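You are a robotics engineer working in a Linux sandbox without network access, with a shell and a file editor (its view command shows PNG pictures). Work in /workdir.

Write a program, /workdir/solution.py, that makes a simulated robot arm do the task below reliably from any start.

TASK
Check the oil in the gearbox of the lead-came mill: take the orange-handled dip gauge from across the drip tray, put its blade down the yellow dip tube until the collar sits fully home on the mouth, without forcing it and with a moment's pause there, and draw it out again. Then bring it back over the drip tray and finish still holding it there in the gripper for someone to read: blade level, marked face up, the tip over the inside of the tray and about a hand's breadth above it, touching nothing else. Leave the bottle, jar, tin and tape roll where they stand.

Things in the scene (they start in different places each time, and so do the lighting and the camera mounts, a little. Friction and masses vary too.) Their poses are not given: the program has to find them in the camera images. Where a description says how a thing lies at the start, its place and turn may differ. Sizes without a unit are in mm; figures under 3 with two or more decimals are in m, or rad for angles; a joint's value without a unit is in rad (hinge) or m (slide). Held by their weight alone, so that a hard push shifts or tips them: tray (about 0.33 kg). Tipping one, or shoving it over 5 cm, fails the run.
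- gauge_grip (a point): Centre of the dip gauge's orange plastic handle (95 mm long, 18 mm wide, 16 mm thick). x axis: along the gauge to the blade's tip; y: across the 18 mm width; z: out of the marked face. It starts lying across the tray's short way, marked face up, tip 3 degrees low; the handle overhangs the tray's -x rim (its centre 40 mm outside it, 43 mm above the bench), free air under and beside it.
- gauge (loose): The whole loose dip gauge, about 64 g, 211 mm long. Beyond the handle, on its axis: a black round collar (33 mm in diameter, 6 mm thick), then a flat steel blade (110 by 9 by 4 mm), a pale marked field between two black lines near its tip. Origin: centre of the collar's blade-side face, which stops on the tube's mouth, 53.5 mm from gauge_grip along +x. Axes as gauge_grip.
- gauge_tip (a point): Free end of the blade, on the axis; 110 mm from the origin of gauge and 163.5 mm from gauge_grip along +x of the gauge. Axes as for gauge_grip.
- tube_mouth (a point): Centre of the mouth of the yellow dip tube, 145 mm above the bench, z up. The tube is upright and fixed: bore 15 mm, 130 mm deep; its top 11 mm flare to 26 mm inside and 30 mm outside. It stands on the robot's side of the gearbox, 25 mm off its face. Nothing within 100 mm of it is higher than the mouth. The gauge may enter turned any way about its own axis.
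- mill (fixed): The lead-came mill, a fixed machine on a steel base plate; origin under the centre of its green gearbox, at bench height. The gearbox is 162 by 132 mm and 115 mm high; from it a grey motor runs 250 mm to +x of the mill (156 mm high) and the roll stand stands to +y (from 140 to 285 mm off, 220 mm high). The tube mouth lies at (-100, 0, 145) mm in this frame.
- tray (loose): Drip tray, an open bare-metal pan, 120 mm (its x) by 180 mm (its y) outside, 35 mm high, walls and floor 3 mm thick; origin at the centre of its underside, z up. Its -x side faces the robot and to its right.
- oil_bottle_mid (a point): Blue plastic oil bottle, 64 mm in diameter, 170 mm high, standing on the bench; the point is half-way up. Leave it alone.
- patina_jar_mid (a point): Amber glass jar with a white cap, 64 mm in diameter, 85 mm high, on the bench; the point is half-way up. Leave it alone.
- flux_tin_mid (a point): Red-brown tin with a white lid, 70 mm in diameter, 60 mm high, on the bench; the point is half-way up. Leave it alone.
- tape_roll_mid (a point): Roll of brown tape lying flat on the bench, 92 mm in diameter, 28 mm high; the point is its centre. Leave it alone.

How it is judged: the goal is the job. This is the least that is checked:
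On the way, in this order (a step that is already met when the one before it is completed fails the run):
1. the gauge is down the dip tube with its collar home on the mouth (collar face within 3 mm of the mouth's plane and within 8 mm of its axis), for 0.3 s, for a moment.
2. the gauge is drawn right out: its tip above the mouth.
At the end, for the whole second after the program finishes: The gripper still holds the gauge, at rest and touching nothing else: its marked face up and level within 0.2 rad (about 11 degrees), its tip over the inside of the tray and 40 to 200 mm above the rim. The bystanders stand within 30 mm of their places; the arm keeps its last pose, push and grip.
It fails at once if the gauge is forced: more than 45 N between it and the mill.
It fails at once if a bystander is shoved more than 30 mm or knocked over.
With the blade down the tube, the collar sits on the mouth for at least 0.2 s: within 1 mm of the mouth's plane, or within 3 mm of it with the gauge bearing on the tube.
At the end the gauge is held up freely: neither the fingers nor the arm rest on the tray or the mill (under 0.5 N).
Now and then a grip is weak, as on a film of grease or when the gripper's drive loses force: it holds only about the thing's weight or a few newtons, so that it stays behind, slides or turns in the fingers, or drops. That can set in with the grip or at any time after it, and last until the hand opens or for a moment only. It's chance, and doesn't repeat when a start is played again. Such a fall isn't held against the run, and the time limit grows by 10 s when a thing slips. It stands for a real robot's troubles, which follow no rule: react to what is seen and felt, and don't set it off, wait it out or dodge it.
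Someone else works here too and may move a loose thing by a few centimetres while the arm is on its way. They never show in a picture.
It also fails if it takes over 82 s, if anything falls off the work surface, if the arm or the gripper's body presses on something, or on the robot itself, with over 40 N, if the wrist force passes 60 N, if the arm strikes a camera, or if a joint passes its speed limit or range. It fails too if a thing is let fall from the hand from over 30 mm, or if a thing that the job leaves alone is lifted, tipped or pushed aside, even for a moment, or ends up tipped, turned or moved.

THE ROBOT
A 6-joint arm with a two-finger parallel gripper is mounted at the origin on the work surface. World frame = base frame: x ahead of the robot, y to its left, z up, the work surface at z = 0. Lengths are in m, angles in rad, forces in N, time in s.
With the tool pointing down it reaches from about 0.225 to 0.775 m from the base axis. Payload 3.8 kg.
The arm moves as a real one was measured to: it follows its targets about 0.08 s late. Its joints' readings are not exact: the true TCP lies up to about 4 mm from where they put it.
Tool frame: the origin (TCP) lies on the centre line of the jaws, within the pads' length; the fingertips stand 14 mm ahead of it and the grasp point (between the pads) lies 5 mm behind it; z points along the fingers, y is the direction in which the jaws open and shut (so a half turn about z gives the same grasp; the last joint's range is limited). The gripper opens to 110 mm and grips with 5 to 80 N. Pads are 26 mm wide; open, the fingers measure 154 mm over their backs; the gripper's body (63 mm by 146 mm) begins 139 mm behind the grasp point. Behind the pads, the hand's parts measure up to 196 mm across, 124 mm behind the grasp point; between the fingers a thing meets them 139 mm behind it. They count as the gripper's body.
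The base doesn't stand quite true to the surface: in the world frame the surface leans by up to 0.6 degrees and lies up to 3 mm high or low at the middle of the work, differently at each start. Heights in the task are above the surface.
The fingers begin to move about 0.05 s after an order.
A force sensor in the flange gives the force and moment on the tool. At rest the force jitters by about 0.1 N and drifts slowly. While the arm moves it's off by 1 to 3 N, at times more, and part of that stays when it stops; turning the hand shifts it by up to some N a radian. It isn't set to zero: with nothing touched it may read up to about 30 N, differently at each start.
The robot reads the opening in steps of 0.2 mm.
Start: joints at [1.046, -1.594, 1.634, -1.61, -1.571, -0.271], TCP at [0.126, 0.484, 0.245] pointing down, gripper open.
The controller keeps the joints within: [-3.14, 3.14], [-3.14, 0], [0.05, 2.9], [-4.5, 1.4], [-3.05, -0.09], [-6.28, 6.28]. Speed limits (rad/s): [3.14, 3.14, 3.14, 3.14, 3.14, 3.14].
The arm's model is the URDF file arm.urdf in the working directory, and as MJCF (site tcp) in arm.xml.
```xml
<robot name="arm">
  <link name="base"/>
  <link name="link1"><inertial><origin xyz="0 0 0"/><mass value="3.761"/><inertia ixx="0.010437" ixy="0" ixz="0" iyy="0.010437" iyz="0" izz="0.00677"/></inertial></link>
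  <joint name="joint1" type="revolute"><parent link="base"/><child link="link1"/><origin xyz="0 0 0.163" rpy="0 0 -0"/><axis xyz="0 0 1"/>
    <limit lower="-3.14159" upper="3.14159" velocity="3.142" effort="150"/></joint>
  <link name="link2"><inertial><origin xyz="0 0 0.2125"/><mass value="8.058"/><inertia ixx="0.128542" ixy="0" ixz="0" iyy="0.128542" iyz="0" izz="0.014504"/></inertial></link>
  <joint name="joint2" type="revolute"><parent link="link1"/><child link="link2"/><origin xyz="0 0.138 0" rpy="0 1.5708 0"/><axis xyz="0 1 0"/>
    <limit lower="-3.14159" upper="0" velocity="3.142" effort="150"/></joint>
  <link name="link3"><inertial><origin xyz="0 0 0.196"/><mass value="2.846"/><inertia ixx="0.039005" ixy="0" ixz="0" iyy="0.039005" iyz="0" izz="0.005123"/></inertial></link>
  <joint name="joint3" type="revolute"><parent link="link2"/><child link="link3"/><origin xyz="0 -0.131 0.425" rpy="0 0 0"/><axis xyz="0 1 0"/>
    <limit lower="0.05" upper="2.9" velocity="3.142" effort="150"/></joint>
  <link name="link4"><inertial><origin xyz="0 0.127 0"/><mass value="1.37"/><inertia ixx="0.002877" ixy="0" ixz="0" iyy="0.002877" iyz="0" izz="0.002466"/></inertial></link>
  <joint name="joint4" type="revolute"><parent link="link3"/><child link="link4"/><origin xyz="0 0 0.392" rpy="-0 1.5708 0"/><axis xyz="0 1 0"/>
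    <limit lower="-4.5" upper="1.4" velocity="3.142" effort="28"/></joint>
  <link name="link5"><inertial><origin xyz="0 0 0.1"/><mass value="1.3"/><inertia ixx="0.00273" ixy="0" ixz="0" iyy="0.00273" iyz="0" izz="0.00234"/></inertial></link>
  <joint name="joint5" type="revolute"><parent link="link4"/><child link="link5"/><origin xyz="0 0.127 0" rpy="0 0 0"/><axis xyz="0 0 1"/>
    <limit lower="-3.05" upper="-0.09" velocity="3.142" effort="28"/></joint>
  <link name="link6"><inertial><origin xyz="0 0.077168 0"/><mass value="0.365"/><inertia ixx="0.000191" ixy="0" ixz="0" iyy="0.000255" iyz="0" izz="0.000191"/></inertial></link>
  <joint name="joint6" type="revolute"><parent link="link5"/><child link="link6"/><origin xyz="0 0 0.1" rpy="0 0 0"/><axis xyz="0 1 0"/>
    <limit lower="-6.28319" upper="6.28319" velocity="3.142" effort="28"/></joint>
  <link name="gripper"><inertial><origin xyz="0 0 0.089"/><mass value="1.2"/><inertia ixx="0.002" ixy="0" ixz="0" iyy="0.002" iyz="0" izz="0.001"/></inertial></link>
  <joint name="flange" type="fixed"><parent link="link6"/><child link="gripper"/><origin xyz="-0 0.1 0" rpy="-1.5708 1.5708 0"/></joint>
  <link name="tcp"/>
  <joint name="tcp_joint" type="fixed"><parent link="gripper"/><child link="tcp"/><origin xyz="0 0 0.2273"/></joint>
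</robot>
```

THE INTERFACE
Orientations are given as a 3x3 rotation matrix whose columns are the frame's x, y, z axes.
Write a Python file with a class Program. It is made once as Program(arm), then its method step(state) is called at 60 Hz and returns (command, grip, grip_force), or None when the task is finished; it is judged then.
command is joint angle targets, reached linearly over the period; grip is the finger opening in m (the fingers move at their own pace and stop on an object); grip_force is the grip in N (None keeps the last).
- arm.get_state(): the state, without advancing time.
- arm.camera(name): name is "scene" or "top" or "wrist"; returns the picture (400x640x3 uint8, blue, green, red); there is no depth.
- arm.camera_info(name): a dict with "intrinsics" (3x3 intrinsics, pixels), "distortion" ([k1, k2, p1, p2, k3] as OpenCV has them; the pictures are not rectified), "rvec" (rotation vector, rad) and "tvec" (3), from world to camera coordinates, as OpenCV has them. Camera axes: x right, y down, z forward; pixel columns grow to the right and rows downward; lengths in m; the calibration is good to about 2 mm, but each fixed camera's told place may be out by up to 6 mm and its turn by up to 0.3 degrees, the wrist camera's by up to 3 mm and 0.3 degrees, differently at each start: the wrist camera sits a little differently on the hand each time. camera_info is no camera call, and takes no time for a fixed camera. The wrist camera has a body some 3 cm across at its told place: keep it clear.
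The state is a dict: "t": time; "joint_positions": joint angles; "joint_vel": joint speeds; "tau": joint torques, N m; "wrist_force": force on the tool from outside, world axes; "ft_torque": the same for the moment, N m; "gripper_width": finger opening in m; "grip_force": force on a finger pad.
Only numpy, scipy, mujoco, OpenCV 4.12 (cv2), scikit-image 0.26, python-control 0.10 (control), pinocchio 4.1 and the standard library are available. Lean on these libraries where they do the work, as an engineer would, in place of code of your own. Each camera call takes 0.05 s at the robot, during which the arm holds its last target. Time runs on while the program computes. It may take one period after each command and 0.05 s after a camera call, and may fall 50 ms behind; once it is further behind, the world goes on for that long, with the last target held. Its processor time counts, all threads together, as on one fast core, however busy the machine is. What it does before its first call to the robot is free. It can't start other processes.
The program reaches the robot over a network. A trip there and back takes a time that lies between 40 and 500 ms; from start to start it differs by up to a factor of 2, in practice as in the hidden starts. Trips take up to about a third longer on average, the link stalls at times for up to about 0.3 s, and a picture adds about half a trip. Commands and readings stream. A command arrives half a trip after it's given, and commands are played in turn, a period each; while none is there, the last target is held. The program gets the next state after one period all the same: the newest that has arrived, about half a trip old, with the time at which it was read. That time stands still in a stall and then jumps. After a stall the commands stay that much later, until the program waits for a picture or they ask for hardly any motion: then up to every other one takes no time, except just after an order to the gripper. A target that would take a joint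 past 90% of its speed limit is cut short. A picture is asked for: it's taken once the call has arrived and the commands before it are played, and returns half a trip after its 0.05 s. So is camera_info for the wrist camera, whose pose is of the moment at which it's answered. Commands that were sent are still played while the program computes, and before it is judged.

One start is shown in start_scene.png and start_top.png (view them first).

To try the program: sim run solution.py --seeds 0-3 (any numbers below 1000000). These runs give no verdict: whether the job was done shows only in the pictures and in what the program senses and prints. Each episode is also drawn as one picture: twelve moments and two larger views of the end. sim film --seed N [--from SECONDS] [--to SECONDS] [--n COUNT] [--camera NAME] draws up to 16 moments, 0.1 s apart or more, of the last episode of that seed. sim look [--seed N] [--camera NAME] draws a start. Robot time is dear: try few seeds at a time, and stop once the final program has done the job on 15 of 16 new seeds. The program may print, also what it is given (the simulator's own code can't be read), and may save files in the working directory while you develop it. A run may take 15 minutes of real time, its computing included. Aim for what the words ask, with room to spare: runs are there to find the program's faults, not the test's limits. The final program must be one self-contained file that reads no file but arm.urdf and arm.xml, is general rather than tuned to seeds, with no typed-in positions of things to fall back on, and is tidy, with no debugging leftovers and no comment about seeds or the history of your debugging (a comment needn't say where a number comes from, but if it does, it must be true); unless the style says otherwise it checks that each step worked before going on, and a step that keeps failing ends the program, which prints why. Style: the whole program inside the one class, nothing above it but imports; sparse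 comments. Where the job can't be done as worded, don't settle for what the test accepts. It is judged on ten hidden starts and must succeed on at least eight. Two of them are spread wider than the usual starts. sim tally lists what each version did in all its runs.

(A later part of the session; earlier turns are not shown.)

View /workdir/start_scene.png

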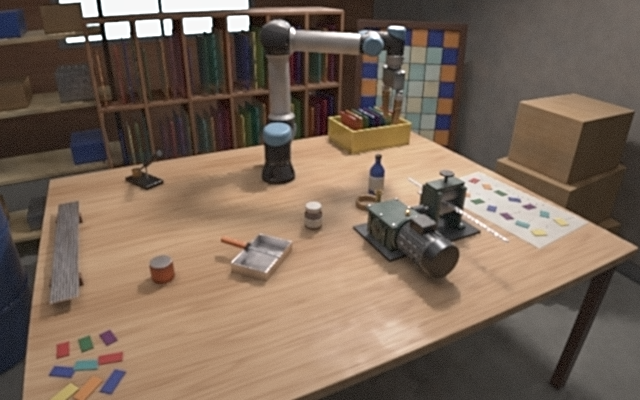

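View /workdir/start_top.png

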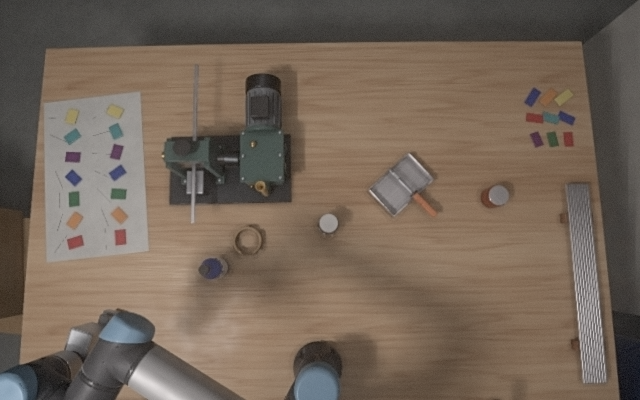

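```bash
cd /workdir && wc -l solution.py && sim run solution.py --seeds 300-305 2>&1 | tail -60
```

```bash
cd /workdir && sed -n 1,480p solution.py
```

```bash
cd /workdir && sed -n 481,1000p solution.py
```

```text
1074 solution.py
seed 300: ran (33.87 s, 0.53 s of it while the program computed)
  peaks (forces smoothed over 0.04 s; joint_speed as a share of its limit): {'wrist_N': 10.29, 'joint_speed': 0.65}
  printed:
     10.1 s  gauge picked up
     23.7 s  collar home
     27.5 s  gauge drawn out
     32.5 s  holding the gauge level, its tip 95 mm above the tray's rim
seed 301: ran (34.68 s, 1.02 s of it while the program computed)
  peaks (forces smoothed over 0.04 s; joint_speed as a share of its limit): {'wrist_N': 5.89, 'joint_speed': 0.65}
  printed:
      9.8 s  gauge picked up
     23.8 s  collar home
     28.2 s  gauge drawn out
     33.3 s  holding the gauge level, its tip 95 mm above the tray's rim
seed 302: ran (34.57 s, 0.56 s of it while the program computed)
  peaks (forces smoothed over 0.04 s; joint_speed as a share of its limit): {'wrist_N': 6.11, 'joint_speed': 0.65}
  printed:
      8.9 s  no firm grip, opening again
     10.9 s  gauge picked up
     24.7 s  collar home
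     28.4 s  gauge drawn out
     33.2 s  holding the gauge level, its tip 95 mm above the tray's rim
seed 303: ran (35.04 s, 0.53 s of it while the program computed)
  peaks (forces smoothed over 0.04 s; joint_speed as a share of its limit): {'wrist_N': 6.54, 'joint_speed': 0.65}
  printed:
     10.5 s  gauge picked up
     24.8 s  collar home
     28.6 s  gauge drawn out
     33.7 s  holding the gauge level, its tip 95 mm above the tray's rim
seed 304: ran (37.12 s, 1.58 s of it while the program computed)
  peaks (forces smoothed over 0.04 s; joint_speed as a share of its limit): {'wrist_N': 6.93, 'joint_speed': 0.65}
  printed:
     11.0 s  gauge picked up
     26.8 s  collar home
     30.7 s  gauge drawn out
     35.8 s  holding the gauge level, its tip 95 mm above the tray's rim
seed 305: ran (32.48 s, 0.32 s of it while the program computed)
  peaks (forces smoothed over 0.04 s; joint_speed as a share of its limit): {'wrist_N': 6.44, 'joint_speed': 0.65}
  printed:
      9.5 s  gauge picked up
     22.6 s  collar home
     26.4 s  gauge drawn out
     31.1 s  holding the gauge level, its tip 95 mm above the tray's rim
seed 300 drawn, picture: /workdir/pics/film_57_300.png
seed 301 drawn, picture: /workdir/pics/film_57_301.png
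seed 302 drawn, picture: /workdir/pics/film_57_302.png
seed 303 drawn, picture: /workdir/pics/film_57_303.png
seed 304 drawn, picture: /workdir/pics/film_57_304.png
seed 305 drawn, picture: /workdir/pics/film_57_305.png
6 run
```

```text
import itertools
from collections import Counter, deque
from types import SimpleNamespace

import cv2
import mujoco
import numpy as np
from scipy.interpolate import CubicSpline
from scipy.spatial import ConvexHull
from scipy.spatial.transform import Rotation


class Program:
    """Dips the oil gauge and holds it over the drip tray to be read.

    Poses are 4x4 matrices. `hold` is the gauge's pose in the tool frame; `lean` is
    the angle from the fingers' direction to the blade's. The job is a generator
    that yields once per control period.
    """

    RATE = 60
    LOWER = np.array([-3.0, -3.0, 0.25, -4.35, -2.9, -3.6])
    UPPER = np.array([3.0, -0.15, 2.78, 1.25, -0.25, 4.0])
    UP = np.array([0.0, 0.0, 1.0])
    GRASP_POINT = np.array([0.0, 0.0, -0.005])
    HANDLE = np.array([-0.0535, 0.0, 0.0])
    TIP = np.array([0.110, 0.0, 0.0])
    MARKS = (0.0632, 0.0935)
    WORK_AREA = ((0.4, 0.0), 0.7)  # middle and half width of the area searched
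    MOUTH_HEIGHT = 0.145
    RIM_HEIGHT = 0.035
    READING_HEIGHT = 0.095
    LEANS = np.radians([55, 63, 70, 78])
    GRIP_TO_COLLAR = 0.048
    WIDE, NARROW = 0.06, 0.03
    GRIP_FORCE = 20.0
    SQUARE_GRIP = 0.0161  # opening with the soft pads pressed on the handle's 18 mm width
    TRIES = 4
    LAST_DIP = 66.0  # no time for another dip after this many seconds
    # Kinds of contour point; the first three index self.parts.
    GRIP, COLLAR, BLADE, MARK, RING = range(5)

    class Failed(Exception):
        """The job cannot go on."""

    class Retry(Exception):
        """A step did not work and may be tried again."""

    def __init__(self, arm):
        cv2.setNumThreads(1)
        self.arm = arm
        self.model = mujoco.MjModel.from_xml_path("arm.xml")
        self.data = mujoco.MjData(self.model)
        self.parts = self.gauge_parts()
        self.forces = deque(maxlen=8)
        self.opening = self.gape = self.WIDE
        self.q = self.state = self.hold = self.lying = None
        self.dipped = self.at_tube = self.slipped = False
        self.job = self.run()

    def step(self, state):
        self.state = state
        self.forces.append(np.array(state["wrist_force"]))
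        if self.q is None:
            self.q = np.array(state["joint_positions"])
        try:
            next(self.job)
        except StopIteration:
            return None
        except self.Failed as why:
            self.say(f"giving up: {why}")
            return None
        return self.q, self.opening, self.GRIP_FORCE

    def say(self, text):
        print(f"{self.state['t']:5.1f} s  {text}")

    # ---------------------------------------------------------------- the job

    def run(self):
        self.lens = {name: self.arm.camera_info(name) for name in ("top", "wrist")}
        self.home = self.fk(self.q)
        self.eye = np.linalg.inv(self.home) @ self.camera_pose(self.lens["wrist"])
        self.overview = yield from self.look("top")
        self.survey(self.overview)
        attempts = Counter()
        while True:
            stage = self.next_stage()
            attempts[stage] += 1
            if attempts[stage] > self.TRIES + 1:
                raise self.Failed(f"'{stage.__name__}' has not worked in {attempts[stage] - 1} tries")
            try:
                if (yield from stage()):
                    return
            except self.Retry as why:
                self.say(f"{stage.__name__}: {why}")

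    def next_stage(self):
        if self.hold is None:
            if self.at_tube:
                return self.take_from_tube
            return self.scout if self.lying is None else self.pick_up
        if self.at_tube:
            return self.draw_out
        # A poor hold is renewed with the gauge standing in the tube, time permitting.
        good_enough = self.readable() and (self.secure() or self.state["t"] > self.LAST_DIP)
        return self.present if self.dipped and good_enough else self.dip

    def scout(self):
        """Finds the lying gauge from above, then closely with the wrist camera."""
        if self.overview is None:
            yield from self.release()
        view, self.overview = self.overview or (yield from self.look("top")), None
        # While the arm may be hiding the handle, only a clear likeness is worth following.
        parked = np.allclose(view.tool, self.home, atol=0.01)
        spot = self.find_handle(view, self.RIM_HEIGHT, least=0.4 if parked else 0.6)
        if spot is not None:
            out = self.heading(self.azimuth(spot[:3, 3]))
            reach = np.clip(spot[:3, 3] @ out - 0.06, 0.28, 0.65)
            yield from self.travel(self.frame(reach * out + 0.285 * self.UP, -out, -self.UP))
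            view = yield from self.look()
            self.lying = self.locate_gauge(view, spot[:3, 3], (0.04, 0.02, 0.08, 0.135))
            self.update_bystanders(view, spot)
        if self.lying is None:
            yield from self.travel(self.home)
            raise self.Retry("the gauge is not to be seen, moving the arm out of the picture")

    def pick_up(self):
        yield from self.approach()
        grasp = self.fk(self.q)
        gauge, self.lying = self.lying, None
        yield from self.close_on(gauge)
        yield from self.move(self.shifted(grasp, 0.012 * self.UP))
        try:
            yield from self.check_hold()
            if self.slipped or not self.firm():
                raise self.Retry("the gauge did not come up with the hand")
        except self.Retry:
            if self.hold is not None:
                yield from self.feel(grasp, speed=0.03, lead=0.004, limit=4)
            yield from self.release()
            self.lying = gauge
            raise
        self.say("gauge picked up")

    def approach(self):
        """Brings the open fingers around the handle, looking again in case it has been moved."""
        gauge, self.lying, setback = self.lying, None, 0.0
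        for _ in range(self.TRIES):
            if self.crowded(gauge):
                self.opening = self.gape = self.NARROW
            yield from self.travel(self.backed(self.plan_grasp(gauge, setback), 0.065))
            gauge, moved = yield from self.look_again(gauge)
            if moved > 0.02:
                continue
            grasp = self.plan_grasp(gauge, setback)
            yield from self.move(self.backed(grasp, 0.05))
            if (yield from self.feel(grasp, speed=0.06, lead=0.012, limit=7)):
                # A fingertip is on something, such as the tray's rim: grip shallower or further back.
                short = np.linalg.norm((grasp - self.fk(self.q))[:3, 3])
                self.say(f"the fingers met something {short * 1000:.0f} mm early")
                yield from self.move(self.shifted(self.fk(self.q), 0.003 * self.UP))
                if short > 0.011:
                    setback = min(setback + 0.018, 0.036)
                    continue
            gauge, moved = yield from self.look_again(gauge)
            if moved < 0.012:
                self.lying = gauge
                return
            yield from self.move(self.backed(grasp, 0.065))
        raise self.Retry("cannot get the fingers around the handle")

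    def look_again(self, last):
        before = self.apply(last, self.HANDLE)
        gauge = self.locate_gauge((yield from self.look()), before, (before[2],), last)
        if gauge is None:
            raise self.Retry("the gauge is not where it was")
        return gauge, np.linalg.norm(self.apply(gauge, self.HANDLE) - before)

    def close_on(self, gauge):
        """Grips the gauge where it is and measures how it sits in the fingers."""
        for _ in range(self.TRIES):
            self.opening = 0.0
            yield from self.fingers_done(lambda width: width < 0.024)
            if self.firm():
                # The pads centre and align the handle.
                hold = np.linalg.inv(self.fk(self.q)) @ gauge
                self.hold = self.rolled(self.nominal_hold(self.lean(hold)), self.roll(hold))
                self.hold[:3, 3] = hold[:3, 3] * [1, 0, 1]
                try:
                    yield from self.check_hold(sunk=self.at_tube)
                except self.Retry:
                    yield from self.release()
                    raise
            if self.hold is not None and self.firm():
                # The handle is midway between the pads, which corrects the camera's place.
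                self.eye[1, 3] -= self.hold[1, 3]
                self.hold[1, 3], self.slipped = 0, False
                return
            self.say("no firm grip, opening again")
            yield from self.release()
        raise self.Retry("cannot get a firm grip")

    def release(self):
        self.hold, self.opening = None, self.gape
        if abs(self.state["gripper_width"] - self.gape) > 0.003:
            yield from self.fingers_done(lambda width: abs(width - self.gape) < 0.003)

    def dip(self):
        self.gape = self.WIDE
        yield from self.sight_mouth()
        self.at_tube = True
        yield from self.line_up()
        yield from self.insert()
        if self.slipped or self.askew() or not (self.dipped and self.readable() and self.secure()):
            self.say("taking a fresh grip while the gauge stands in the tube")
            yield from self.release()

    def sight_mouth(self):
        """Measures the mouth from either side, the hand turned much as for the dip, so that errors cancel."""
        for _ in range(self.TRIES):
            self.face_azimuth, planned = self.plan_dip(), self.hold
            left, right = self.viewpoints(self.face_azimuth)
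            yield from self.travel(left)
            views = [(yield from self.look())]
            self.measure_hold(views[0])
            if self.angle(planned, self.hold) < 0.15:
                rise = self.mouth[2] + 0.03 - self.apply(left @ self.hold, self.TIP)[2]
                if rise > 0.01:
                    left, right = (self.shifted(pose, rise * self.UP) for pose in (left, right))
                    yield from self.move(left)
                yield from self.move(right)
                views.append((yield from self.look()))
                self.measure_hold(views[1])
                self.mouth = self.locate_mouth(views)
                return
        raise self.Retry("the gauge keeps turning in the fingers")

    def line_up(self):
        for _ in range(self.TRIES):
            yield from self.move(self.shifted(self.seat(self.face_azimuth), (self.TIP[0] + 0.014) * self.UP))
            yield from self.check_hold()
            blade = self.apply(self.fk(self.q) @ self.hold, [self.TIP, np.zeros(3)])
            if np.linalg.norm((blade - self.mouth)[:, :2], axis=1).max() < 0.0025:
                return
        raise self.Retry("the blade does not stay over the mouth")

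    def insert(self):
        """Lowers the collar onto the mouth, pauses there and checks that it is home."""
        home = self.seat(self.face_azimuth)[2, 3]
        end_on = self.lean(self.hold) < np.radians(20)
        doubt = 0.016 if end_on else 0.007
        if (yield from self.lower_to(home + 0.09, speed=0.025, lead=0.004, limit=7, give=True)):
            raise self.Retry("the blade caught on the mouth")
        if (yield from self.lower_to(home + doubt, speed=0.05, lead=0.009, limit=7, give=True)):
            yield from self.move(self.shifted(self.fk(self.q), 0.002 * self.UP))
        touched = yield from self.lower_to(home - doubt, speed=0.008, lead=0.001, limit=4, give=True)
        yield from self.wait(0.7)
        yield from self.check_hold(sunk=True)
        gap = (self.fk(self.q) @ self.hold)[:3, 3] - self.mouth
        if touched and abs(gap[2]) < 0.004 and np.hypot(*gap[:2]) < 0.008 and not end_on:
            self.dipped = True
            self.say("collar home")
        elif gap[2] > doubt:
            raise self.Retry(f"the collar stops {gap[2] * 1000:.0f} mm short of the mouth")

    def draw_out(self):
        """Lifts far enough to clear the mouth even if the handle slides through the fingers."""
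        tool = self.fk(self.q)
        rise = self.mouth[2] + 0.065 - self.apply(tool @ self.hold, self.TIP)[2]
        goal = self.shifted(tool, max(rise, 0.005) * self.UP)
        if (yield from self.feel(goal, speed=0.1, lead=0.03, limit=15, give=True)):
            raise self.Retry("the blade sticks in the tube")
        yield from self.check_hold()
        if self.apply(self.fk(self.q) @ self.hold, self.TIP)[2] < self.mouth[2] + 0.01:
            raise self.Retry("the tip is not yet clear of the mouth")
        self.at_tube = False
        self.say("gauge drawn out")

    def take_from_tube(self):
        """Takes the gauge that stands in the tube, from its marked side if that can be reached."""
        yield from self.release()
        sides = [self.face_azimuth + turns * np.pi / 2 for turns in (0, 1, -1, 2)]
        side = self.best(((a, self.way_in(self.tube_grasp(self.mouth, a))) for a in sides),
                         "the gauge in the tube", ample=0.01)
        yield from self.travel(self.backed(self.tube_grasp(self.mouth, side), 0.045))
        view = yield from self.look()
        standing = self.upright(self.mouth, self.face_azimuth)
        gauge, score = self.best_fit(self.fit(
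            [view], self.nudged(standing, [slide, 0, 0, 0, 0, 0]),
            (0.003, 0.003, 0.003, 0.05, 0.02, 0.02), self.sunk_contour) for slide in (0, -0.004, 0.004))
        if min(score.handle, score.collar) < 0.35:
            self.at_tube = False
            raise self.Retry("the gauge is not in the tube")
        if (yield from self.feel(self.tube_grasp(gauge[:3, 3], side), speed=0.06, lead=0.012, limit=7)):
            raise self.Retry("the fingers met something at the tube")
        yield from self.close_on(gauge)
        if not self.dipped and abs(gauge[2, 3] - self.mouth[2]) < 0.006:
            self.dipped = True
            self.say("collar home, resting on the mouth")

    def present(self):
        yield from self.travel(self.shifted(self.plan_reading(), 0.1 * self.UP))
        for _ in range(self.TRIES):
            view, before = (yield from self.look()), self.hold
            self.measure_hold(view)
            if self.next_stage() != self.present:
                raise self.Retry("the grip gave way")
            self.tray = self.find_tray(view, self.tray)
            gauge = self.fk(self.q) @ self.hold
            x, y, z = self.apply(np.linalg.inv(self.tray) @ gauge, self.TIP)
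            steady = self.angle(before, self.hold) < 0.04 and gauge[2, 2] > np.cos(0.05)
            if steady and np.hypot(x, y) < 0.02 and abs(z - self.READING_HEIGHT) < 0.015:
                self.say(f"holding the gauge level, its tip {z * 1000:.0f} mm above the tray's rim")
                return True
            yield from self.travel(self.plan_reading())
        raise self.Retry("the gauge does not stay level over the tray")

    # ---------------------------------------------------------------- the hold

    def nominal_hold(self, lean):
        along = np.array([-np.sin(lean), 0, np.cos(lean)])
        face = np.array([-np.cos(lean), 0, -np.sin(lean)])
        return self.frame(self.GRASP_POINT + self.GRIP_TO_COLLAR * along, along, face)

    def lean(self, hold):
        return np.arctan2(-hold[0, 0], hold[2, 0])

    def roll(self, hold):
        """How far the marked face is rolled away from the wrist camera, in quarter turns."""
        face = self.nominal_hold(self.lean(hold))[:3, :3].T @ hold[:3, 2]
        return np.arctan2(-face[1], face[2]) / (np.pi / 2)

    def quarter_turns(self, hold):
        return round(self.roll(hold)) % 4

    def rolled(self, pose, turns):
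        return self.nudged(pose, [0, 0, 0, turns * np.pi / 2, 0, 0])

    def excess(self):
        """How much wider the fingers stand than in a square grip on the handle's width."""
        eased = 1e-4 * (self.GRIP_FORCE - self.state["grip_force"])
        return self.state["gripper_width"] - self.SQUARE_GRIP - eased

    def askew(self):
        """Whether the pads have caught the handle by its corners."""
        return self.firm() and self.excess() > 0.00025

    def felt_holds(self):
        """The hold, rolled as the finger opening says; both ways if the marks can tell which."""
        if not self.firm():
            return [self.hold]
        off = self.roll(self.hold) - round(self.roll(self.hold))
        square = self.rolled(self.hold, -off)
        if not self.askew():
            edge_on = self.excess() < -0.001
            return [self.rolled(square, int(edge_on != self.quarter_turns(square) % 2))]
        amount = np.copysign(min(0.08 + 65 * self.excess(), 0.4), off)
        doubtful = abs(off) < 0.04 or self.lean(square) < np.radians(62)
        return [self.rolled(square, way * amount) for way in ((1, -1) if doubtful else (1,))]

    def firm(self):
        return self.state["gripper_width"] > 0.01 and self.state["grip_force"] > 0.6 * self.GRIP_FORCE

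    def readable(self):
        return self.quarter_turns(self.hold) == 0 and np.radians(42) < self.lean(self.hold) < np.radians(76)

    def secure(self):
        x, y, z = self.apply(np.linalg.inv(self.hold), self.GRASP_POINT)
        return self.firm() and abs(x + self.GRIP_TO_COLLAR) < 0.025 and np.hypot(y, z) < 0.016

    def require_gauge(self):
        if self.hold is not None and self.state["gripper_width"] < 0.008:
            self.hold = None
            raise self.Retry("the gauge is no longer in the hand")

    def check_hold(self, sunk=False):
        self.measure_hold((yield from self.look()), sunk)

    # ---------------------------------------------------------------- planning

    def crowded(self, gauge):
        handle = self.nudged(gauge, np.r_[self.HANDLE, 0, 0, 0])
        return any(self.apart(top, handle) < 0.11 + 0.3 * top[2, 3] for top, _, _ in self.bystanders)

    def plan_grasp(self, gauge, setback):
        """The least steep grasp of the lying gauge that has room, the fingertips off the floor."""
        along = gauge[:3, 0]
        across = np.cross(self.UP, along)
        upper_side = np.cross(along, across / np.linalg.norm(across))
        lying = self.frame(gauge[:3, 3] - setback * along, along, upper_side)
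        at_tray = np.all(np.abs(self.apply(np.linalg.inv(self.tray), gauge[:3, 3])[:2]) < (0.1, 0.13))
        floor = 0.003 if at_tray else gauge[2, 3] - 0.0165
        tube = self.shifted(np.eye(4), self.mouth), 0, 0.015

        def options(*tilts):
            for tilt, lean in itertools.product(np.radians(tilts), self.LEANS):
                tool = self.nudged(lying, [0, 0, 0, tilt, 0, 0]) @ np.linalg.inv(self.nominal_hold(lean))
                lowest = self.apply(tool, self.hand_points())[:, 2].min()
                tool = self.shifted(tool, max(floor + 0.004 - lowest, 0) * self.UP)
                yield tool, self.way_in(tool)

        try:
            return self.best(options(0), "the handle", least=0.007, beside=[tube])
        except self.Retry:
            # Something stands close beside the handle: tilt the hand away from it.
            return self.best(options(0, 12, -12, 22, -22), "the handle", ample=0.01, beside=[tube])

    def plan_dip(self):
        """Where the marked face is to point in the tube, so that it can also be gripped afresh there."""
        def options():
            sides = sorted(np.arange(55, 251, 15), key=lambda side: abs(side - 128))
            for regrip, side in itertools.product((0, 1, -1), np.radians(sides)):
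                face = self.azimuth(self.mouth) - side - self.roll(self.hold) * np.pi / 2
                seat = self.seat(face)
                yield face, [*self.way_in(self.tube_grasp(self.mouth, face + regrip * np.pi / 2)),
                             seat, self.shifted(seat, 0.19 * self.UP), *self.viewpoints(face)]
        return self.best(options(), "the tube")

    def seat(self, face):
        """The tool pose at which the collar is home."""
        return self.upright(self.mouth, face) @ np.linalg.inv(self.hold)

    def tube_grasp(self, collar, side):
        return self.upright(collar, side) @ np.linalg.inv(self.nominal_hold(self.LEANS[0]))

    def viewpoints(self, face):
        """Two tool poses, the tip left and right of the mouth and the mouth in plain view."""
        tool = self.shifted(self.seat(face), (self.TIP[0] + 0.03) * self.UP)
        tool = self.nudged(tool, [0, 0, 0, 0, max(np.radians(15) - self.lean(self.hold), 0), 0])
        back = np.cross(self.UP, tool[:3, 1])
        view = SimpleNamespace(K=self.lens["wrist"]["intrinsics"])
        for shift in sorted(np.arange(-0.12, 0.12, 0.01), key=abs):
            view.pose = self.shifted(tool, shift * back) @ self.eye
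            if 65 < self.project(view, self.mouth)[1] < 180:
                break
        return [self.shifted(tool, shift * back + side * tool[:3, 1]) for side in (-0.035, 0.035)]

    def plan_reading(self):
        tip = self.tray[:3, 3] + self.READING_HEIGHT * self.UP
        options = []
        for turn in np.radians([50, 70, 30, 90, 10, 110, -10, 130]):
            along = self.heading(self.azimuth(tip) + turn)
            tool = self.frame(tip - self.TIP[0] * along, along, self.UP) @ np.linalg.inv(self.hold)
            options.append((tool, [tool, self.at_height(tool, 0.36)]))
        return self.best(options, "the place over the tray")

    def way_in(self, grasp):
        ready = self.backed(grasp, 0.065)
        return [grasp, ready, self.at_height(grasp, 0.36), self.at_height(ready, 0.3)]

    def best(self, options, what, ample=0.02, least=0.0, beside=()):
        """Of (choice, tool poses) pairs, the first choice whose poses all have room, else the roomiest."""
        roomiest = None
        for choice, poses in options:
            room = np.inf
            for q in map(self.solve, poses):
                room = 0 if q is None or not 0.35 < q[2] < 2.72 else min(room, self.clearance(q, beside))
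                if room <= least:
                    break
            if room > ample:
                return choice
            if room > least:
                roomiest, least = choice, min(room + 0.003, ample)
        if roomiest is None:
            raise self.Retry(f"no free way to reach {what}")
        return roomiest

    def hand_points(self):
        """Points around the fingers, the gripper's body, the wrist and the camera, in the tool frame."""
        half = max(self.opening, 0.018) / 2
        behind, thickness, width = np.transpose([
            (-0.014, 0.013, half + 0.004), (0.025, 0.013, half + 0.022), (0.06, 0.013, half + 0.033),
            (0.095, 0.02, half + 0.043), (0.14, 0.02, half + 0.043), (0.144, 0.032, 0.073),
            (0.225, 0.04, 0.073), (0.29, 0.045, 0.045)])
        z = np.union1d(behind, np.arange(0, 0.29, 0.015))
        sections = np.column_stack([np.interp(z, behind, thickness), np.interp(z, behind, width), -z])
        points = sections[:, None] * self.grid((-1, 0, 1), np.linspace(-1, 1, 7), (1,))
        return np.vstack([*points, self.eye[:3, 3] + self.grid(*[(-0.017, 0.017)] * 3)])
```

```text
    def clearance(self, q, beside=()):
        """Least distance from the hand to the things on the bench and to the upper arm."""
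        points = self.apply(self.fk(q), self.hand_points())
        gaps = []
        for pose, half, radius in [*self.fixtures, *self.bystanders, *beside]:
            local = self.apply(np.linalg.inv(pose), points)
            aside = np.linalg.norm((np.abs(local[:, :2]) - half).clip(0), axis=1) - radius
            gaps.append(np.maximum(aside, local[:, 2]).min())
        shoulder = self.data.body("link2")
        for along in np.linspace(0, 0.425, 8):
            centre = shoulder.xpos + along * shoulder.xmat[2::3]
            gaps.append(np.linalg.norm(points - centre, axis=1).min() - 0.065)
        return min(gaps)

    def headroom(self, tool):
        """The rise after which the hand, and a gauge hanging from it, pass over everything."""
        if self.hold is None:
            return max(0.27 - self.apply(tool, self.hand_points())[:, 2].min(), 0)
        return max(0.195 + np.linalg.norm(self.apply(self.hold, self.TIP)) - tool[2, 3], 0)

    # ---------------------------------------------------------------- motion

    def wait(self, seconds):
        for _ in range(round(seconds * self.RATE)):
            yield

    def fingers_done(self, arrived):
        widths = deque(maxlen=10)
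        stamp = None
        for _ in range(3 * self.RATE):
            yield
            if self.state["t"] != stamp:
                stamp = self.state["t"]
                widths.append(self.state["gripper_width"])
            if len(widths) == widths.maxlen and np.ptp(widths) < 0.0005 and arrived(widths[-1]):
                return

    def timed(self, knots):
        """Joint increments, one per period, of a minimum-jerk pass through the knots."""
        knots = np.array(knots)
        if np.ptp(knots, axis=0).max() < 1e-6:
            return np.zeros((0, 6))
        places = np.array([self.fk(q)[:3, 3] for q in knots])
        length = np.linalg.norm(np.diff(places, axis=0), axis=1).sum()
        turn = np.abs(np.diff(knots, axis=0)).max(0) * (len(knots) - 1)
        seconds = max(0.35, 2.0 * np.sqrt(length), 1.1 * np.sqrt(turn.max()), turn.max() / 1.1)
        u = np.linspace(0, 1, int(seconds * self.RATE) + 1)
        path = CubicSpline(np.linspace(0, 1, len(knots)), knots)(u**3 * (10 - 15 * u + 6 * u**2))
        return np.diff(path, axis=0)

    def line(self, q, goal):
        start = self.fk(q)
        turn = Rotation.from_matrix(start[:3, :3].T @ goal[:3, :3]).as_rotvec()
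        knots = [q]
        for u in np.linspace(0, 1, 9)[1:]:
            pose = self.nudged(start, np.r_[0, 0, 0, u * turn])
            knots.append(self.ik(self.shifted(pose, u * (goal[:3, 3] - start[:3, 3])), knots[-1]))
            if knots[-1] is None:
                raise self.Retry("a straight move leaves the arm's range")
        return knots

    def play(self, *segments):
        """Plays segments in turn, each beginning as the one before is dying down."""
        steps = np.zeros((0, 6))
        for more in map(self.timed, segments):
            overlap = int(0.45 * min(len(steps), len(more), self.RATE))
            steps = np.vstack([steps, np.zeros((len(more) - overlap, 6))])
            steps[len(steps) - len(more):] += more
        for increment in steps:
            self.q = self.q + increment
            yield

    def move(self, goal):
        yield from self.play(self.line(self.q, goal))

    def travel(self, goal):
        """Goes straight if the way is short, otherwise up, across and down."""
        here, target = self.fk(self.q), self.solve(goal)
        if target is None:
            raise self.Retry("a pose is out of reach")
        near = self.apart(here, goal) < 0.06 and self.angle(here, goal) < 0.3
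        if near and np.abs(target - self.q).max() < 1.5:
            yield from self.move(goal)
            return
        up = self.line(self.q, self.shifted(here, self.headroom(here) * self.UP))
        down = self.line(target, self.shifted(goal, self.headroom(goal) * self.UP))[::-1]
        level = np.linspace(up[-1], down[0], 13)
        for arch in np.arange(0, 0.2, 0.03):
            lifts = arch * np.sin(np.linspace(0, np.pi, len(level)))
            across = [self.ik(self.shifted(self.fk(q), lift * self.UP), q) for q, lift in zip(level, lifts)]
            if all(q is not None and self.headroom(self.fk(q)) < 0.012 and self.clearance(q) > 0.01
                   for q in across):
                yield from self.play(up, across, down)
                return
        raise self.Retry("no free way across the bench")

    def feel(self, goal, speed, lead, limit, give=False):
        """Moves straight to the goal; stops and returns True when resisted by `limit`.

        The target stays within `lead` of the last reported position, which bounds the
        overrun whatever the link does. With `give`, it yields to sideways forces.
        """
        yield from self.settle()
        zero = np.mean(self.forces, axis=0)
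        start = self.fk(self.q)[:3, 3]
        length = np.linalg.norm(goal[:3, 3] - start)
        way = (goal[:3, 3] - start) / max(length, 1e-9)
        sent, pace, aside = 0.0, 0.0, np.zeros(3)
        for _ in range(20 * self.RATE):
            self.require_gauge()
            done = (self.fk(self.state["joint_positions"])[:3, 3] - start) @ way
            force = np.mean(list(self.forces)[-3:], axis=0) - zero
            sideways = force - (force @ way) * way
            push = np.linalg.norm(sideways)
            resisted = -force @ way > limit or push > 20
            if resisted:
                sent = min(sent, done + 0.0004)
            elif done > length - 0.0003:
                return False
            else:
                if give and push > 3.5:
                    aside += sideways / push * 0.004 / self.RATE
                    pace = min(pace, 0.005)
                room = min(done + lead, length) - sent
                pace = np.clip(min(pace + 0.3 / self.RATE, 20 * room + 0.001), 0, speed)
                sent += np.clip(room, 0, pace / self.RATE)
            q = self.ik(self.shifted(goal, (sent - length) * way + aside), self.q)
            if q is None:
                raise self.Retry("a straight move leaves the arm's range")
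            self.q = q
            yield
            if resisted:
                return True
        return True

    def settle(self):
        for _ in range(self.RATE):
            if np.abs(self.state["joint_positions"] - self.q).max() < 5e-4:
                break
            yield
        yield from self.wait(self.forces.maxlen / self.RATE)

    def lower_to(self, height, **how):
        return (yield from self.feel(self.at_height(self.fk(self.q), height), **how))

    # ---------------------------------------------------------------- kinematics

    def fk(self, q):
        self.data.qpos[:] = q
        mujoco.mj_kinematics(self.model, self.data)
        pose = np.eye(4)
        pose[:3, :3] = self.data.site_xmat[0].reshape(3, 3)
        pose[:3, 3] = self.data.site_xpos[0]
        return pose

    def ik(self, goal, q):
        jacobian = np.zeros((6, 6))
        for _ in range(40):
            pose = self.fk(q)
            turn = Rotation.from_matrix(goal[:3, :3] @ pose[:3, :3].T).as_rotvec()
            error = np.r_[goal[:3, 3] - pose[:3, 3], turn]
            if np.abs(error).max() < 1e-6:
                return q if np.all(((q > self.LOWER) & (q < self.UPPER))[:5]) else None
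            mujoco.mj_comPos(self.model, self.data)
            mujoco.mj_jacSite(self.model, self.data, jacobian[:3], jacobian[3:], 0)
            change = np.linalg.solve(jacobian.T @ jacobian + 1e-6 * np.eye(6), jacobian.T @ error)
            q = q + change * min(1, 0.4 / np.abs(change).max())
        return None

    def solve(self, goal):
        """Elbow-up joint angles for a tool pose, or None."""
        base = self.azimuth(goal[:3, 3] - 0.3 * goal[:3, 2]) - 0.3
        starts = [np.array([base, -1.5, 1.8, -1.9, -1.5, last]) for last in (-2.4, -0.8, 0.8, 2.4)]
        q = self.ik(goal, min(starts, key=lambda start: self.angle(self.fk(start), goal)))
        if q is not None:
            rolls = [a for a in q[5] + 2 * np.pi * np.arange(-2, 3) if self.LOWER[5] < a < self.UPPER[5]]
            q[5] = min(rolls, key=lambda a: abs(a - self.q[5]))
        return q

    # ---------------------------------------------------------------- finding things

    def look(self, name="wrist"):
        yield from self.wait(0.25 if name == "wrist" else 0)
        lens = self.lens[name]
        image = cv2.undistort(self.arm.camera(name), lens["intrinsics"], lens["distortion"])
        self.state = self.arm.get_state()
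        return self.make_view(name, image, self.fk(self.q), self.state["gripper_width"])

    def make_view(self, name, image, tool, width):
        lens, image = self.lens[name], image.astype(np.float32)
        view = SimpleNamespace(K=lens["intrinsics"], tool=tool, fingers=self.finger_parts(width),
                               pose=tool @ self.eye if name == "wrist" else self.camera_pose(lens),
                               image=cv2.GaussianBlur(image, (0, 0), 0.6))
        # Log colour ratios hardly change with the brightness of the light.
        blue, green, red = cv2.split(np.log(cv2.GaussianBlur(image, (0, 0), 0.8) + 4))
        view.red, view.yellow = red - green, green - blue
        orange = (view.red - np.median(view.red[::4, ::4]) - 0.04) / 0.08
        view.orange = cv2.dilate(orange.clip(0, 1), np.ones((9, 9)))
        view.free = np.ones(red.shape, np.float32)
        for points, _ in view.fingers:
            outline = cv2.convexHull(self.project(view, self.apply(tool, points)).round().astype(np.int32))
            cv2.fillConvexPoly(view.free, outline, 0)
        return view

    def plan_view(self, view, height, centre, span, pitch):
        """Red and yellow, relative to the bench, resampled onto a level square."""
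        ticks = np.arange(-span, span + pitch / 2, pitch)
        x, y = np.meshgrid(centre[0] + ticks, centre[1] + ticks)
        places = np.dstack([x, y, np.full_like(x, height)])
        pixels = self.project(view, places).astype(np.float32)
        seen = cv2.remap(view.free, pixels, None, cv2.INTER_NEAREST) > 0
        seen &= (np.hypot(x, y) < 0.95) & (np.hypot(x, y) > 0.15)
        if not seen.any():
            raise self.Retry("the place is out of the camera's view")
        red, yellow = (cv2.remap(c, pixels, None, cv2.INTER_LINEAR) for c in (view.red, view.yellow))
        return SimpleNamespace(red=(red - np.median(red[seen])) * seen, places=places, pitch=pitch,
                               yellow=(yellow - np.median(yellow[seen])) * seen)

    def match(self, plan, evidence, size, border, turns=45):
        """Score and pose of the rectangle that is fullest inside and emptiest around."""
        evidence, found = evidence.clip(0, 1).astype(np.float32), []
        middle = (len(evidence) - 1) / 2
        boxes = [tuple(2 * round((side + margin) / plan.pitch / 2 - 0.5) + 1 for side in size)
                 for margin in (0, 0.7 * border, 2.7 * border)]
        areas = np.prod(boxes, axis=1).tolist()
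        for yaw in np.arange(turns) * np.pi / turns:
            warp = cv2.getRotationMatrix2D((middle, middle), np.degrees(yaw), 1)
            turned = cv2.warpAffine(evidence, warp, evidence.shape)
            inner, gap, outer = (cv2.boxFilter(turned, -1, box, normalize=False) for box in boxes)
            _, peak, _, at = cv2.minMaxLoc(inner / areas[0] - (outer - gap) / (areas[2] - areas[1]))
            place = plan.places[0, 0] + np.r_[cv2.invertAffineTransform(warp) @ (*at, 1), 0] * plan.pitch
            found.append((peak, self.frame(place, self.heading(yaw), self.UP)))
        return max(found, key=lambda item: item[0])

    def survey(self, view):
        """Finds the tray, the mill with its tube and the taller bystanders in the top picture."""
        try:
            self.tray = self.find_tray(view)
        except self.Retry as why:
            raise self.Failed(why)
        plan = self.plan_view(view, 0.115, *self.WORK_AREA, 0.005)
        green = plan.yellow - plan.red
        score, gearbox = self.match(plan, green / np.percentile(green, 99.5), (0.162, 0.132), 0.02)
        if score < 0.3:
            raise self.Failed("the gearbox is not in the top picture")
        if gearbox[:3, 0] @ gearbox[:3, 3] < 0:
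            gearbox = self.nudged(gearbox, [0, 0, 0, 0, 0, np.pi])
        plan = self.plan_view(view, self.MOUTH_HEIGHT, self.apply(gearbox, [-0.1, 0, 0]), 0.05, 0.002)
        score, mouth = self.match(plan, plan.yellow / plan.yellow.max(), (0.026, 0.026), 0.01, 1)
        if score < 0.1:
            raise self.Failed("the dip tube is not in the top picture")
        self.mouth = mouth[:3, 3]
        # An obstacle is (pose of its top, half sizes, corner radius).
        motor = self.nudged(gearbox, [0.165, 0, 0.041, 0, 0, 0])
        roll_stand = self.nudged(gearbox, [0, 0.2125, 0.105, 0, 0, 0])
        self.fixtures = [(gearbox, (0.081, 0.066), 0.005), (motor, (0.085, 0.055), 0.005),
                         (roll_stand, (0.08, 0.0725), 0.005), (self.at_height(np.eye(4), 0.25), 0, 0.09)]
        self.bystanders = self.find_bystanders(view, *self.WORK_AREA, 0.004)

    def find_bystanders(self, view, *area):
        """The bottle by its blue, and the jar and the tin by their lids, as obstacles."""
        found = []
        plan = self.plan_view(view, 0.1, *area)
        score, bottle = self.match(plan, (-plan.yellow - 0.25) / 0.2, (0.056, 0.056), 0.015, 1)
        if score > 0.25:
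            found.append((self.at_height(bottle, 0.17), 0, 0.033))
        plan = self.plan_view(view, 0.072, *area)
        lids = self.greyness(plan)
        for _ in range(4):
            score, lid = self.match(plan, lids, (0.058, 0.058), 0.014, 1)
            new = self.apart(lid, self.tray) > 0.09 and all(self.apart(lid, b[0]) > 0.05 for b in found)
            if score > 0.6 and new:
                found.append((self.at_height(lid, 0.085), 0, 0.035))
            lids[np.linalg.norm(plan.places - lid[:3, 3], axis=2) < 0.045] = 0
        return found

    def update_bystanders(self, view, spot):
        """Takes the places of those around the handle from the closer wrist picture."""
        for fresh in self.find_bystanders(view, spot[:3, 3], 0.21, 0.002):
            if self.apart(fresh[0], spot) < 0.15:
                others = [b for b in self.bystanders if np.linalg.norm((b[0] - fresh[0])[:3, 3]) > 0.04]
                self.bystanders = others + [fresh]

    def greyness(self, plan):
        return -(plan.red + plan.yellow) / 0.22

    def find_tray(self, view, last=None):
        """Pose of the middle of the tray's rim."""
        centre, span = self.WORK_AREA if last is None else (last[:3, 3], 0.22)
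        plan = self.plan_view(view, self.RIM_HEIGHT, centre, span, 0.005)
        score, tray = self.match(plan, self.greyness(plan), (0.12, 0.18), 0.02)
        if score < 0.4:
            raise self.Retry("the tray is not to be seen")
        return tray

    def find_handle(self, view, height, near=None, least=0.45):
        centre, span, pitch = (*self.WORK_AREA, 0.0036) if near is None else (near, 0.14, 0.002)
        plan = self.plan_view(view, height, centre, span, pitch)
        score, handle = self.match(plan, (plan.red - 0.3 * plan.yellow - 0.03) / 0.13, (0.095, 0.018), 0.009)
        return handle if score > least else None

    def locate_gauge(self, view, near, heights, last=None):
        """Pose of the lying gauge from a wrist picture, or None."""
        found = []

        def guesses():
            if last is not None:
                yield last
            for height in heights:
                handle = self.find_handle(view, height, near)
                if handle is not None:
                    for pitch, yaw in itertools.product((0.04, 0.2, -0.12), (0, np.pi)):
                        turned = self.nudged(self.nudged(handle, [0, 0, 0, 0, 0, yaw]), [0, 0, 0, 0, pitch, 0])
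                        yield self.nudged(turned, np.r_[-self.HANDLE, 0, 0, 0])
            # Distance and pitch show least in a picture, so try more of them around the best fit.
            for pitch, further in itertools.product((0, 0.07, -0.07) if found else (), (0.03, -0.03, 0)):
                pose = self.nudged(self.best_fit(found)[0], [0, 0, 0, 0, pitch, 0])
                yield self.shifted(pose, further * (pose - view.pose)[:3, 3])

        for guess in guesses():
            found.append(self.fit([view], guess, (0.01, 0.01, 0.015, 0.03, 0.12, 0.1), self.gauge_contour))
            if self.convincing(found[-1][1]):
                break
        gauge, score = self.best_fit(found) if found else (None, None)
        return gauge if found and min(score.handle, score.collar) > 0.35 else None

    def best_fit(self, found):
        return max(found, key=lambda fit: fit[1].merit)

    def convincing(self, score):
        return score.marks > 0.75 and score.collar > 0.62 and score.handle > 0.4

    def locate_mouth(self, views):
        view = views[0]
        ticks = np.arange(-0.03, 0.03, 0.001)
        centres = self.mouth + self.grid(ticks, ticks, (0,))
        circle = np.array([self.heading(a) for a in np.arange(24) * np.pi / 12])
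        pixels = [self.project(view, centres[:, None] + r * circle).astype(np.float32)
                  for r in (0.0105, 0.0138, 0.017)]
        bright = np.log(view.image[..., 1:].mean(2) + 20)
        inner, ring, outer = (cv2.remap(bright, p, None, cv2.INTER_LINEAR) for p in pixels)
        yellow = cv2.remap(view.yellow - np.median(view.yellow), pixels[0], None, cv2.INTER_LINEAR)
        score = (ring - inner).clip(-0.3, 0.3) + (ring - outer).clip(-0.3, 0.3) + yellow.clip(-0.2, 0.2)
        guess = self.shifted(np.eye(4), centres[score.mean(1).argmax()])
        mouth, score = self.fit(views, guess, (0.01, 0.01, 0.01, 1e-4, 1e-4, 1e-4), self.mouth_contour)
        if score.ring < 0.4 or abs(mouth[2, 3] - self.MOUTH_HEIGHT) > 0.015:
            raise self.Retry("the wrist camera does not find the tube's mouth")
        return mouth[:3, 3]

    def measure_hold(self, view, sunk=False):
        """Updates the hold from a wrist picture and notes any slip.

        With `sunk` the blade is in the tube: it cannot be seen, and the gauge can only slide.
        """
        self.require_gauge()
        view = SimpleNamespace(**{**vars(view), "tool": np.eye(4), "pose": self.eye})
        holds = [self.hold] if sunk and self.askew() else self.felt_holds()
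        face_down = self.quarter_turns(holds[0]) == 2
        holds = [self.rolled(hold, 2 * face_down) for hold in holds]
        last = holds[0]
        if sunk:
            found = [self.fit([view], self.nudged(last, [slide, 0, 0, 0, 0, 0]),
                              (0.003, 0.001, 0.001, 0.002, 0.002, 0.002), self.sunk_contour, (5, 3, 2, 2))
                     for slide in (0, -0.005, 0.005, -0.01, -0.016)]
        else:
            found = [self.fit_hold(view, hold) for hold in holds]
            if not self.convincing(self.best_fit(found)[1]):
                found += [self.fit_hold(view, guess) for guess in self.hold_candidates(view, last)]
        pivot = self.apply(np.linalg.inv(last), self.GRASP_POINT)
        hold, score = max(found, key=lambda fit: fit[1].merit - self.sliding_cost(self.apply(fit[0], pivot)))
        if score.merit < 0.3:
            self.slipped = True
            if sunk:
                return
            raise self.Retry("the wrist camera does not make out the gauge in the hand")
        broadside = self.quarter_turns(last) == 0 and self.lean(hold) > np.radians(40)
        if broadside and not sunk and score.collar > 0.6:
            face_down = score.marks < (0.6 if face_down else 0.25)
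        ends = np.array([self.TIP, self.HANDLE])
        moved = np.linalg.norm(self.apply(hold, ends) - self.apply(last, ends), axis=1).max()
        self.hold, self.slipped = self.rolled(hold, 2 * face_down), self.slipped or moved > 0.0045

    def sliding_cost(self, pivot):
        """Seen end-on, the gauge's depth is vague: it is then taken to have swung rather than slid."""
        return np.minimum(np.linalg.norm(pivot - self.GRASP_POINT, axis=-1) / 0.04, 0.6)

    def fit_hold(self, view, guess):
        swing = np.maximum(0.06 * np.abs(guess[1, :3]), (0.04 if self.askew() else 0.008, 0.008, 0.008))
        return self.fit([view], guess, np.r_[0.005, 0.004, 0.004, swing], self.gauge_contour, (7, 5, 3, 2, 2))

    def hold_candidates(self, view, last, count=8):
        """Likeliest holds among all the ways the gauge can swing and slide between the pads."""
        image = view.image / (cv2.blur(view.image.mean(2), (9, 9))[..., None] + 25)
        across, down = (cv2.Sobel(image, -1, dx, 1 - dx, scale=1 / 8) for dx in (1, 0))
        edges = []
        for angle in np.arange(4) * np.pi / 4:
            slope = across * np.float32(np.cos(angle)) + down * np.float32(np.sin(angle))
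            clarity = ((np.sqrt(slope.mean(2) ** 2 + 12 * slope.var(2)) - 0.02) / 0.1).clip(0, 1)
            clarity = cv2.dilate(clarity, np.ones((3, 3))) - 0.5 * cv2.blur(clarity, (15, 15))
            edges.append(np.where(view.free, cv2.GaussianBlur(clarity, (0, 0), 0.8), 0.25))
        edges, bare = np.array(edges), SimpleNamespace(**{**vars(view), "fingers": []})
        slides = self.grid(np.arange(-0.036, 0.056, 0.002), (0,), np.arange(-0.015, 0.016, 0.003))
        pivot, found = self.apply(np.linalg.inv(last), self.GRASP_POINT), []
        for lean in np.radians(np.arange(-60, 110, 2)):
            plain = self.nominal_hold(lean)
            hold = self.rolled(plain, self.roll(last))
            points, normals, kinds = (a[::2] for a in self.gauge_contour(bare, hold))
            offsets = slides @ plain[:3, :3].T
            pixels = self.project(view, self.apply(hold, points) + offsets[:, None])
            u, v = np.moveaxis((pixels + 0.5).astype(int).clip(0, [639, 399]), 2, 0)
            clarity = edges[np.round(np.arctan2(*normals.T[::-1]) / (np.pi / 4)).astype(int) % 4, v, u]
            clarity *= np.where((kinds == self.GRIP) & (view.free[v, u] > 0), view.orange[v, u], 1)
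            groups = 2 * kinds + (np.abs(normals[:, 1]) > 0.7)
            score = (clarity - 0.25) @ (1 / np.bincount(groups)[groups].clip(4))
            score -= self.sliding_cost(self.apply(hold, pivot) + offsets)
            found.append((score.max(), self.shifted(hold, offsets[score.argmax()])))
        return [hold for _, hold in sorted(found, key=lambda item: -item[0])[:count]]

    # ---------------------------------------------------------------- edge fitting

    def gauge_parts(self):
        ball = np.array([v / np.linalg.norm(v) for v in self.grid(*[(-1, 0, 1)] * 3) if v.any()])
        core = self.grid((-0.0975, -0.0095), (-0.0055, 0.0055), (-0.0045, 0.0045))
        handle = (core[:, None] + 0.0035 * ball).reshape(-1, 3)
        profile = ((-0.006, 0.0148), (-0.0045, 0.0163), (-0.0015, 0.0163), (0, 0.0148))
        collar = np.array([(x, r * np.cos(a), r * np.sin(a))
                           for x, r in profile for a in np.arange(24) * np.pi / 12])
        blade = self.grid((0, self.TIP[0]), (-0.0045, 0.0045), (-0.002, 0.002))
        return [self.solid(points) for points in (handle, collar, blade)]

    def finger_parts(self, width):
        points = np.vstack([self.grid((-0.013, 0.013), (0, 0.003), (0.014,)),
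                            self.grid((-0.013, 0.013), (0, 0.04), (-0.06, -0.14))]) + [0, width / 2, 0]
        return [self.solid(points * [1, side, 1]) for side in (-1, 1)]

    def solid(self, points):
        hull = ConvexHull(points)
        return points[hull.vertices], np.unique(hull.equations.round(7), axis=0)

    def hidden(self, points, eye, planes):
        """Whether the line from each point to the eye passes through a convex solid."""
        at_point, at_eye = points @ planes[:, :3].T + planes[:, 3], planes[:, :3] @ eye + planes[:, 3]
        crossing = at_point / (at_point - at_eye + 1e-12)
        enter = np.where(at_eye < at_point, crossing, 0).max(1).clip(0, None)
        leave = np.where(at_eye > at_point, crossing, 1).min(1).clip(None, 1)
        return leave - enter > 0.002

    def gauge_contour(self, view, pose):
        """Visible outline and mark points of the gauge, their image normals and their kinds."""
        eye = self.apply(np.linalg.inv(pose), view.pose[:3, 3])
        pieces = []
        for kind, (corners, _) in enumerate(self.parts):
            pixels = self.project(view, self.apply(pose, corners))
            ring = cv2.convexHull(pixels.astype(np.float32), returnPoints=False)[:, 0]
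            ring = np.r_[ring, ring[0]]
            sides = np.diff(pixels[ring], axis=0)
            lengths = np.hypot(*sides.T)
            counts = np.r_[0, np.cumsum(lengths / np.where(lengths > 30, 5, 2))]
            at = np.arange(0.5, min(counts[-1], 400))
            points = np.column_stack([np.interp(at, counts, c) for c in corners[ring].T])
            pieces.append((points, sides[np.searchsorted(counts, at) - 1], np.full(len(at), kind)))
        if eye[2] > 0.25 * np.linalg.norm(eye - self.TIP):
            points = self.grid(self.MARKS, np.linspace(-0.003, 0.003, 7), (0.002,))
            ends = [self.project(view, self.apply(pose, points + [0, y, 0])) for y in (0, 0.001)]
            pieces.append((points, ends[1] - ends[0], np.full(len(points), self.MARK)))
        points, tangents, kinds = (np.concatenate(column) for column in zip(*pieces))
        # Where handle and blade meet the collar the edges are washed out by reflections.
        keep = (kinds == self.COLLAR) | (np.abs(points[:, 0] + 0.003) > 0.008)
        for kind, (_, planes) in enumerate(self.parts):
            keep &= (np.minimum(kinds, self.BLADE) == kind) | ~self.hidden(points, eye, planes)
        to_tool = np.linalg.inv(view.tool) @ pose
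        for _, planes in view.fingers:
            keep &= ~self.hidden(self.apply(to_tool, points), self.apply(to_tool, eye), planes)
        return points[keep], self.normals(tangents[keep]), kinds[keep]

    def sunk_contour(self, view, pose):
        points, normals, kinds = self.gauge_contour(view, pose)
        keep = kinds < self.BLADE
        return points[keep], normals[keep], kinds[keep]

    def mouth_contour(self, view, pose):
        points = np.array([0.0138 * self.heading(a) for a in np.arange(48) * np.pi / 24])
        pixels = self.project(view, self.apply(pose, points))
        return points, self.normals(np.roll(pixels, 1, 0) - np.roll(pixels, -1, 0)), np.full(48, self.RING)

    def normals(self, tangents):
        return tangents[:, ::-1] * [1, -1] / (np.hypot(*tangents.T)[:, None] + 1e-12)

    def find_edges(self, view, pixels, normals, kinds, reach):
        """Offset along each normal to the nearest clear edge, dark mark or bright ring; and its clarity."""
        offsets = np.arange(-reach - 2, reach + 2.01, 0.5)
        samples = (pixels[:, None] + offsets[:, None] * normals[:, None]).astype(np.float32)
        profile = cv2.remap(view.image, samples, None, cv2.INTER_LINEAR, borderMode=cv2.BORDER_REPLICATE)
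        profile /= profile.mean((1, 2), keepdims=True) + 25
        slope, grey = profile[:, 5:-3] - profile[:, 3:-5], profile.mean(2)
        edge = np.sqrt(slope.mean(2) ** 2 + 12 * slope.var(2))
        sign = ((kinds == self.RING) * 1.0 - (kinds == self.MARK))[:, None]
        response = np.where(sign, sign * (grey[:, 4:-4] - (grey[:, :-8] + grey[:, 8:]) / 2), edge)
        left, middle, right, offsets = response[:, :-2], response[:, 1:-1], response[:, 2:], offsets[5:-5]
        appeal = np.sqrt(middle.clip(0, 0.5)) * np.exp(-0.7 * (offsets / reach) ** 2)
        appeal *= (middle >= left) & (middle > right)
        pick = np.arange(len(pixels)), appeal.argmax(1)
        a, b, c = left[pick], middle[pick], right[pick]
        fraction = ((a - c) / (a - 2 * b + c - 1e-9)).clip(-1, 1)
        clarity = ((b - 0.02) / 0.1).clip(0, 1) * (appeal[pick] > 0)
        orange = cv2.remap(view.orange, samples, None, cv2.INTER_NEAREST)[:, 5:-5][pick]
        return offsets[pick[1]] + fraction / 4, clarity * np.where(kinds == self.GRIP, orange, 1)

    def fit(self, views, guess, sigma, contour, reaches=(10, 8, 6, 4, 3, 2, 2)):
        """Robustly fits a model's contour to the pictures; returns its pose and score."""
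        change, prior = np.zeros(6), np.diag(1 / np.square(sigma))
        for reach in reaches:
            pose, rows = self.nudged(guess, change), []
            probes = [self.nudged(guess, change + 1e-5 * axis) for axis in np.eye(6)]
            for view in views:
                points, normals, kinds = contour(view, pose)
                if len(points):
                    pixels = self.project(view, self.apply(pose, points))
                    slopes = [((self.project(view, self.apply(probe, points)) - pixels) * normals).sum(1)
                              for probe in probes]
```

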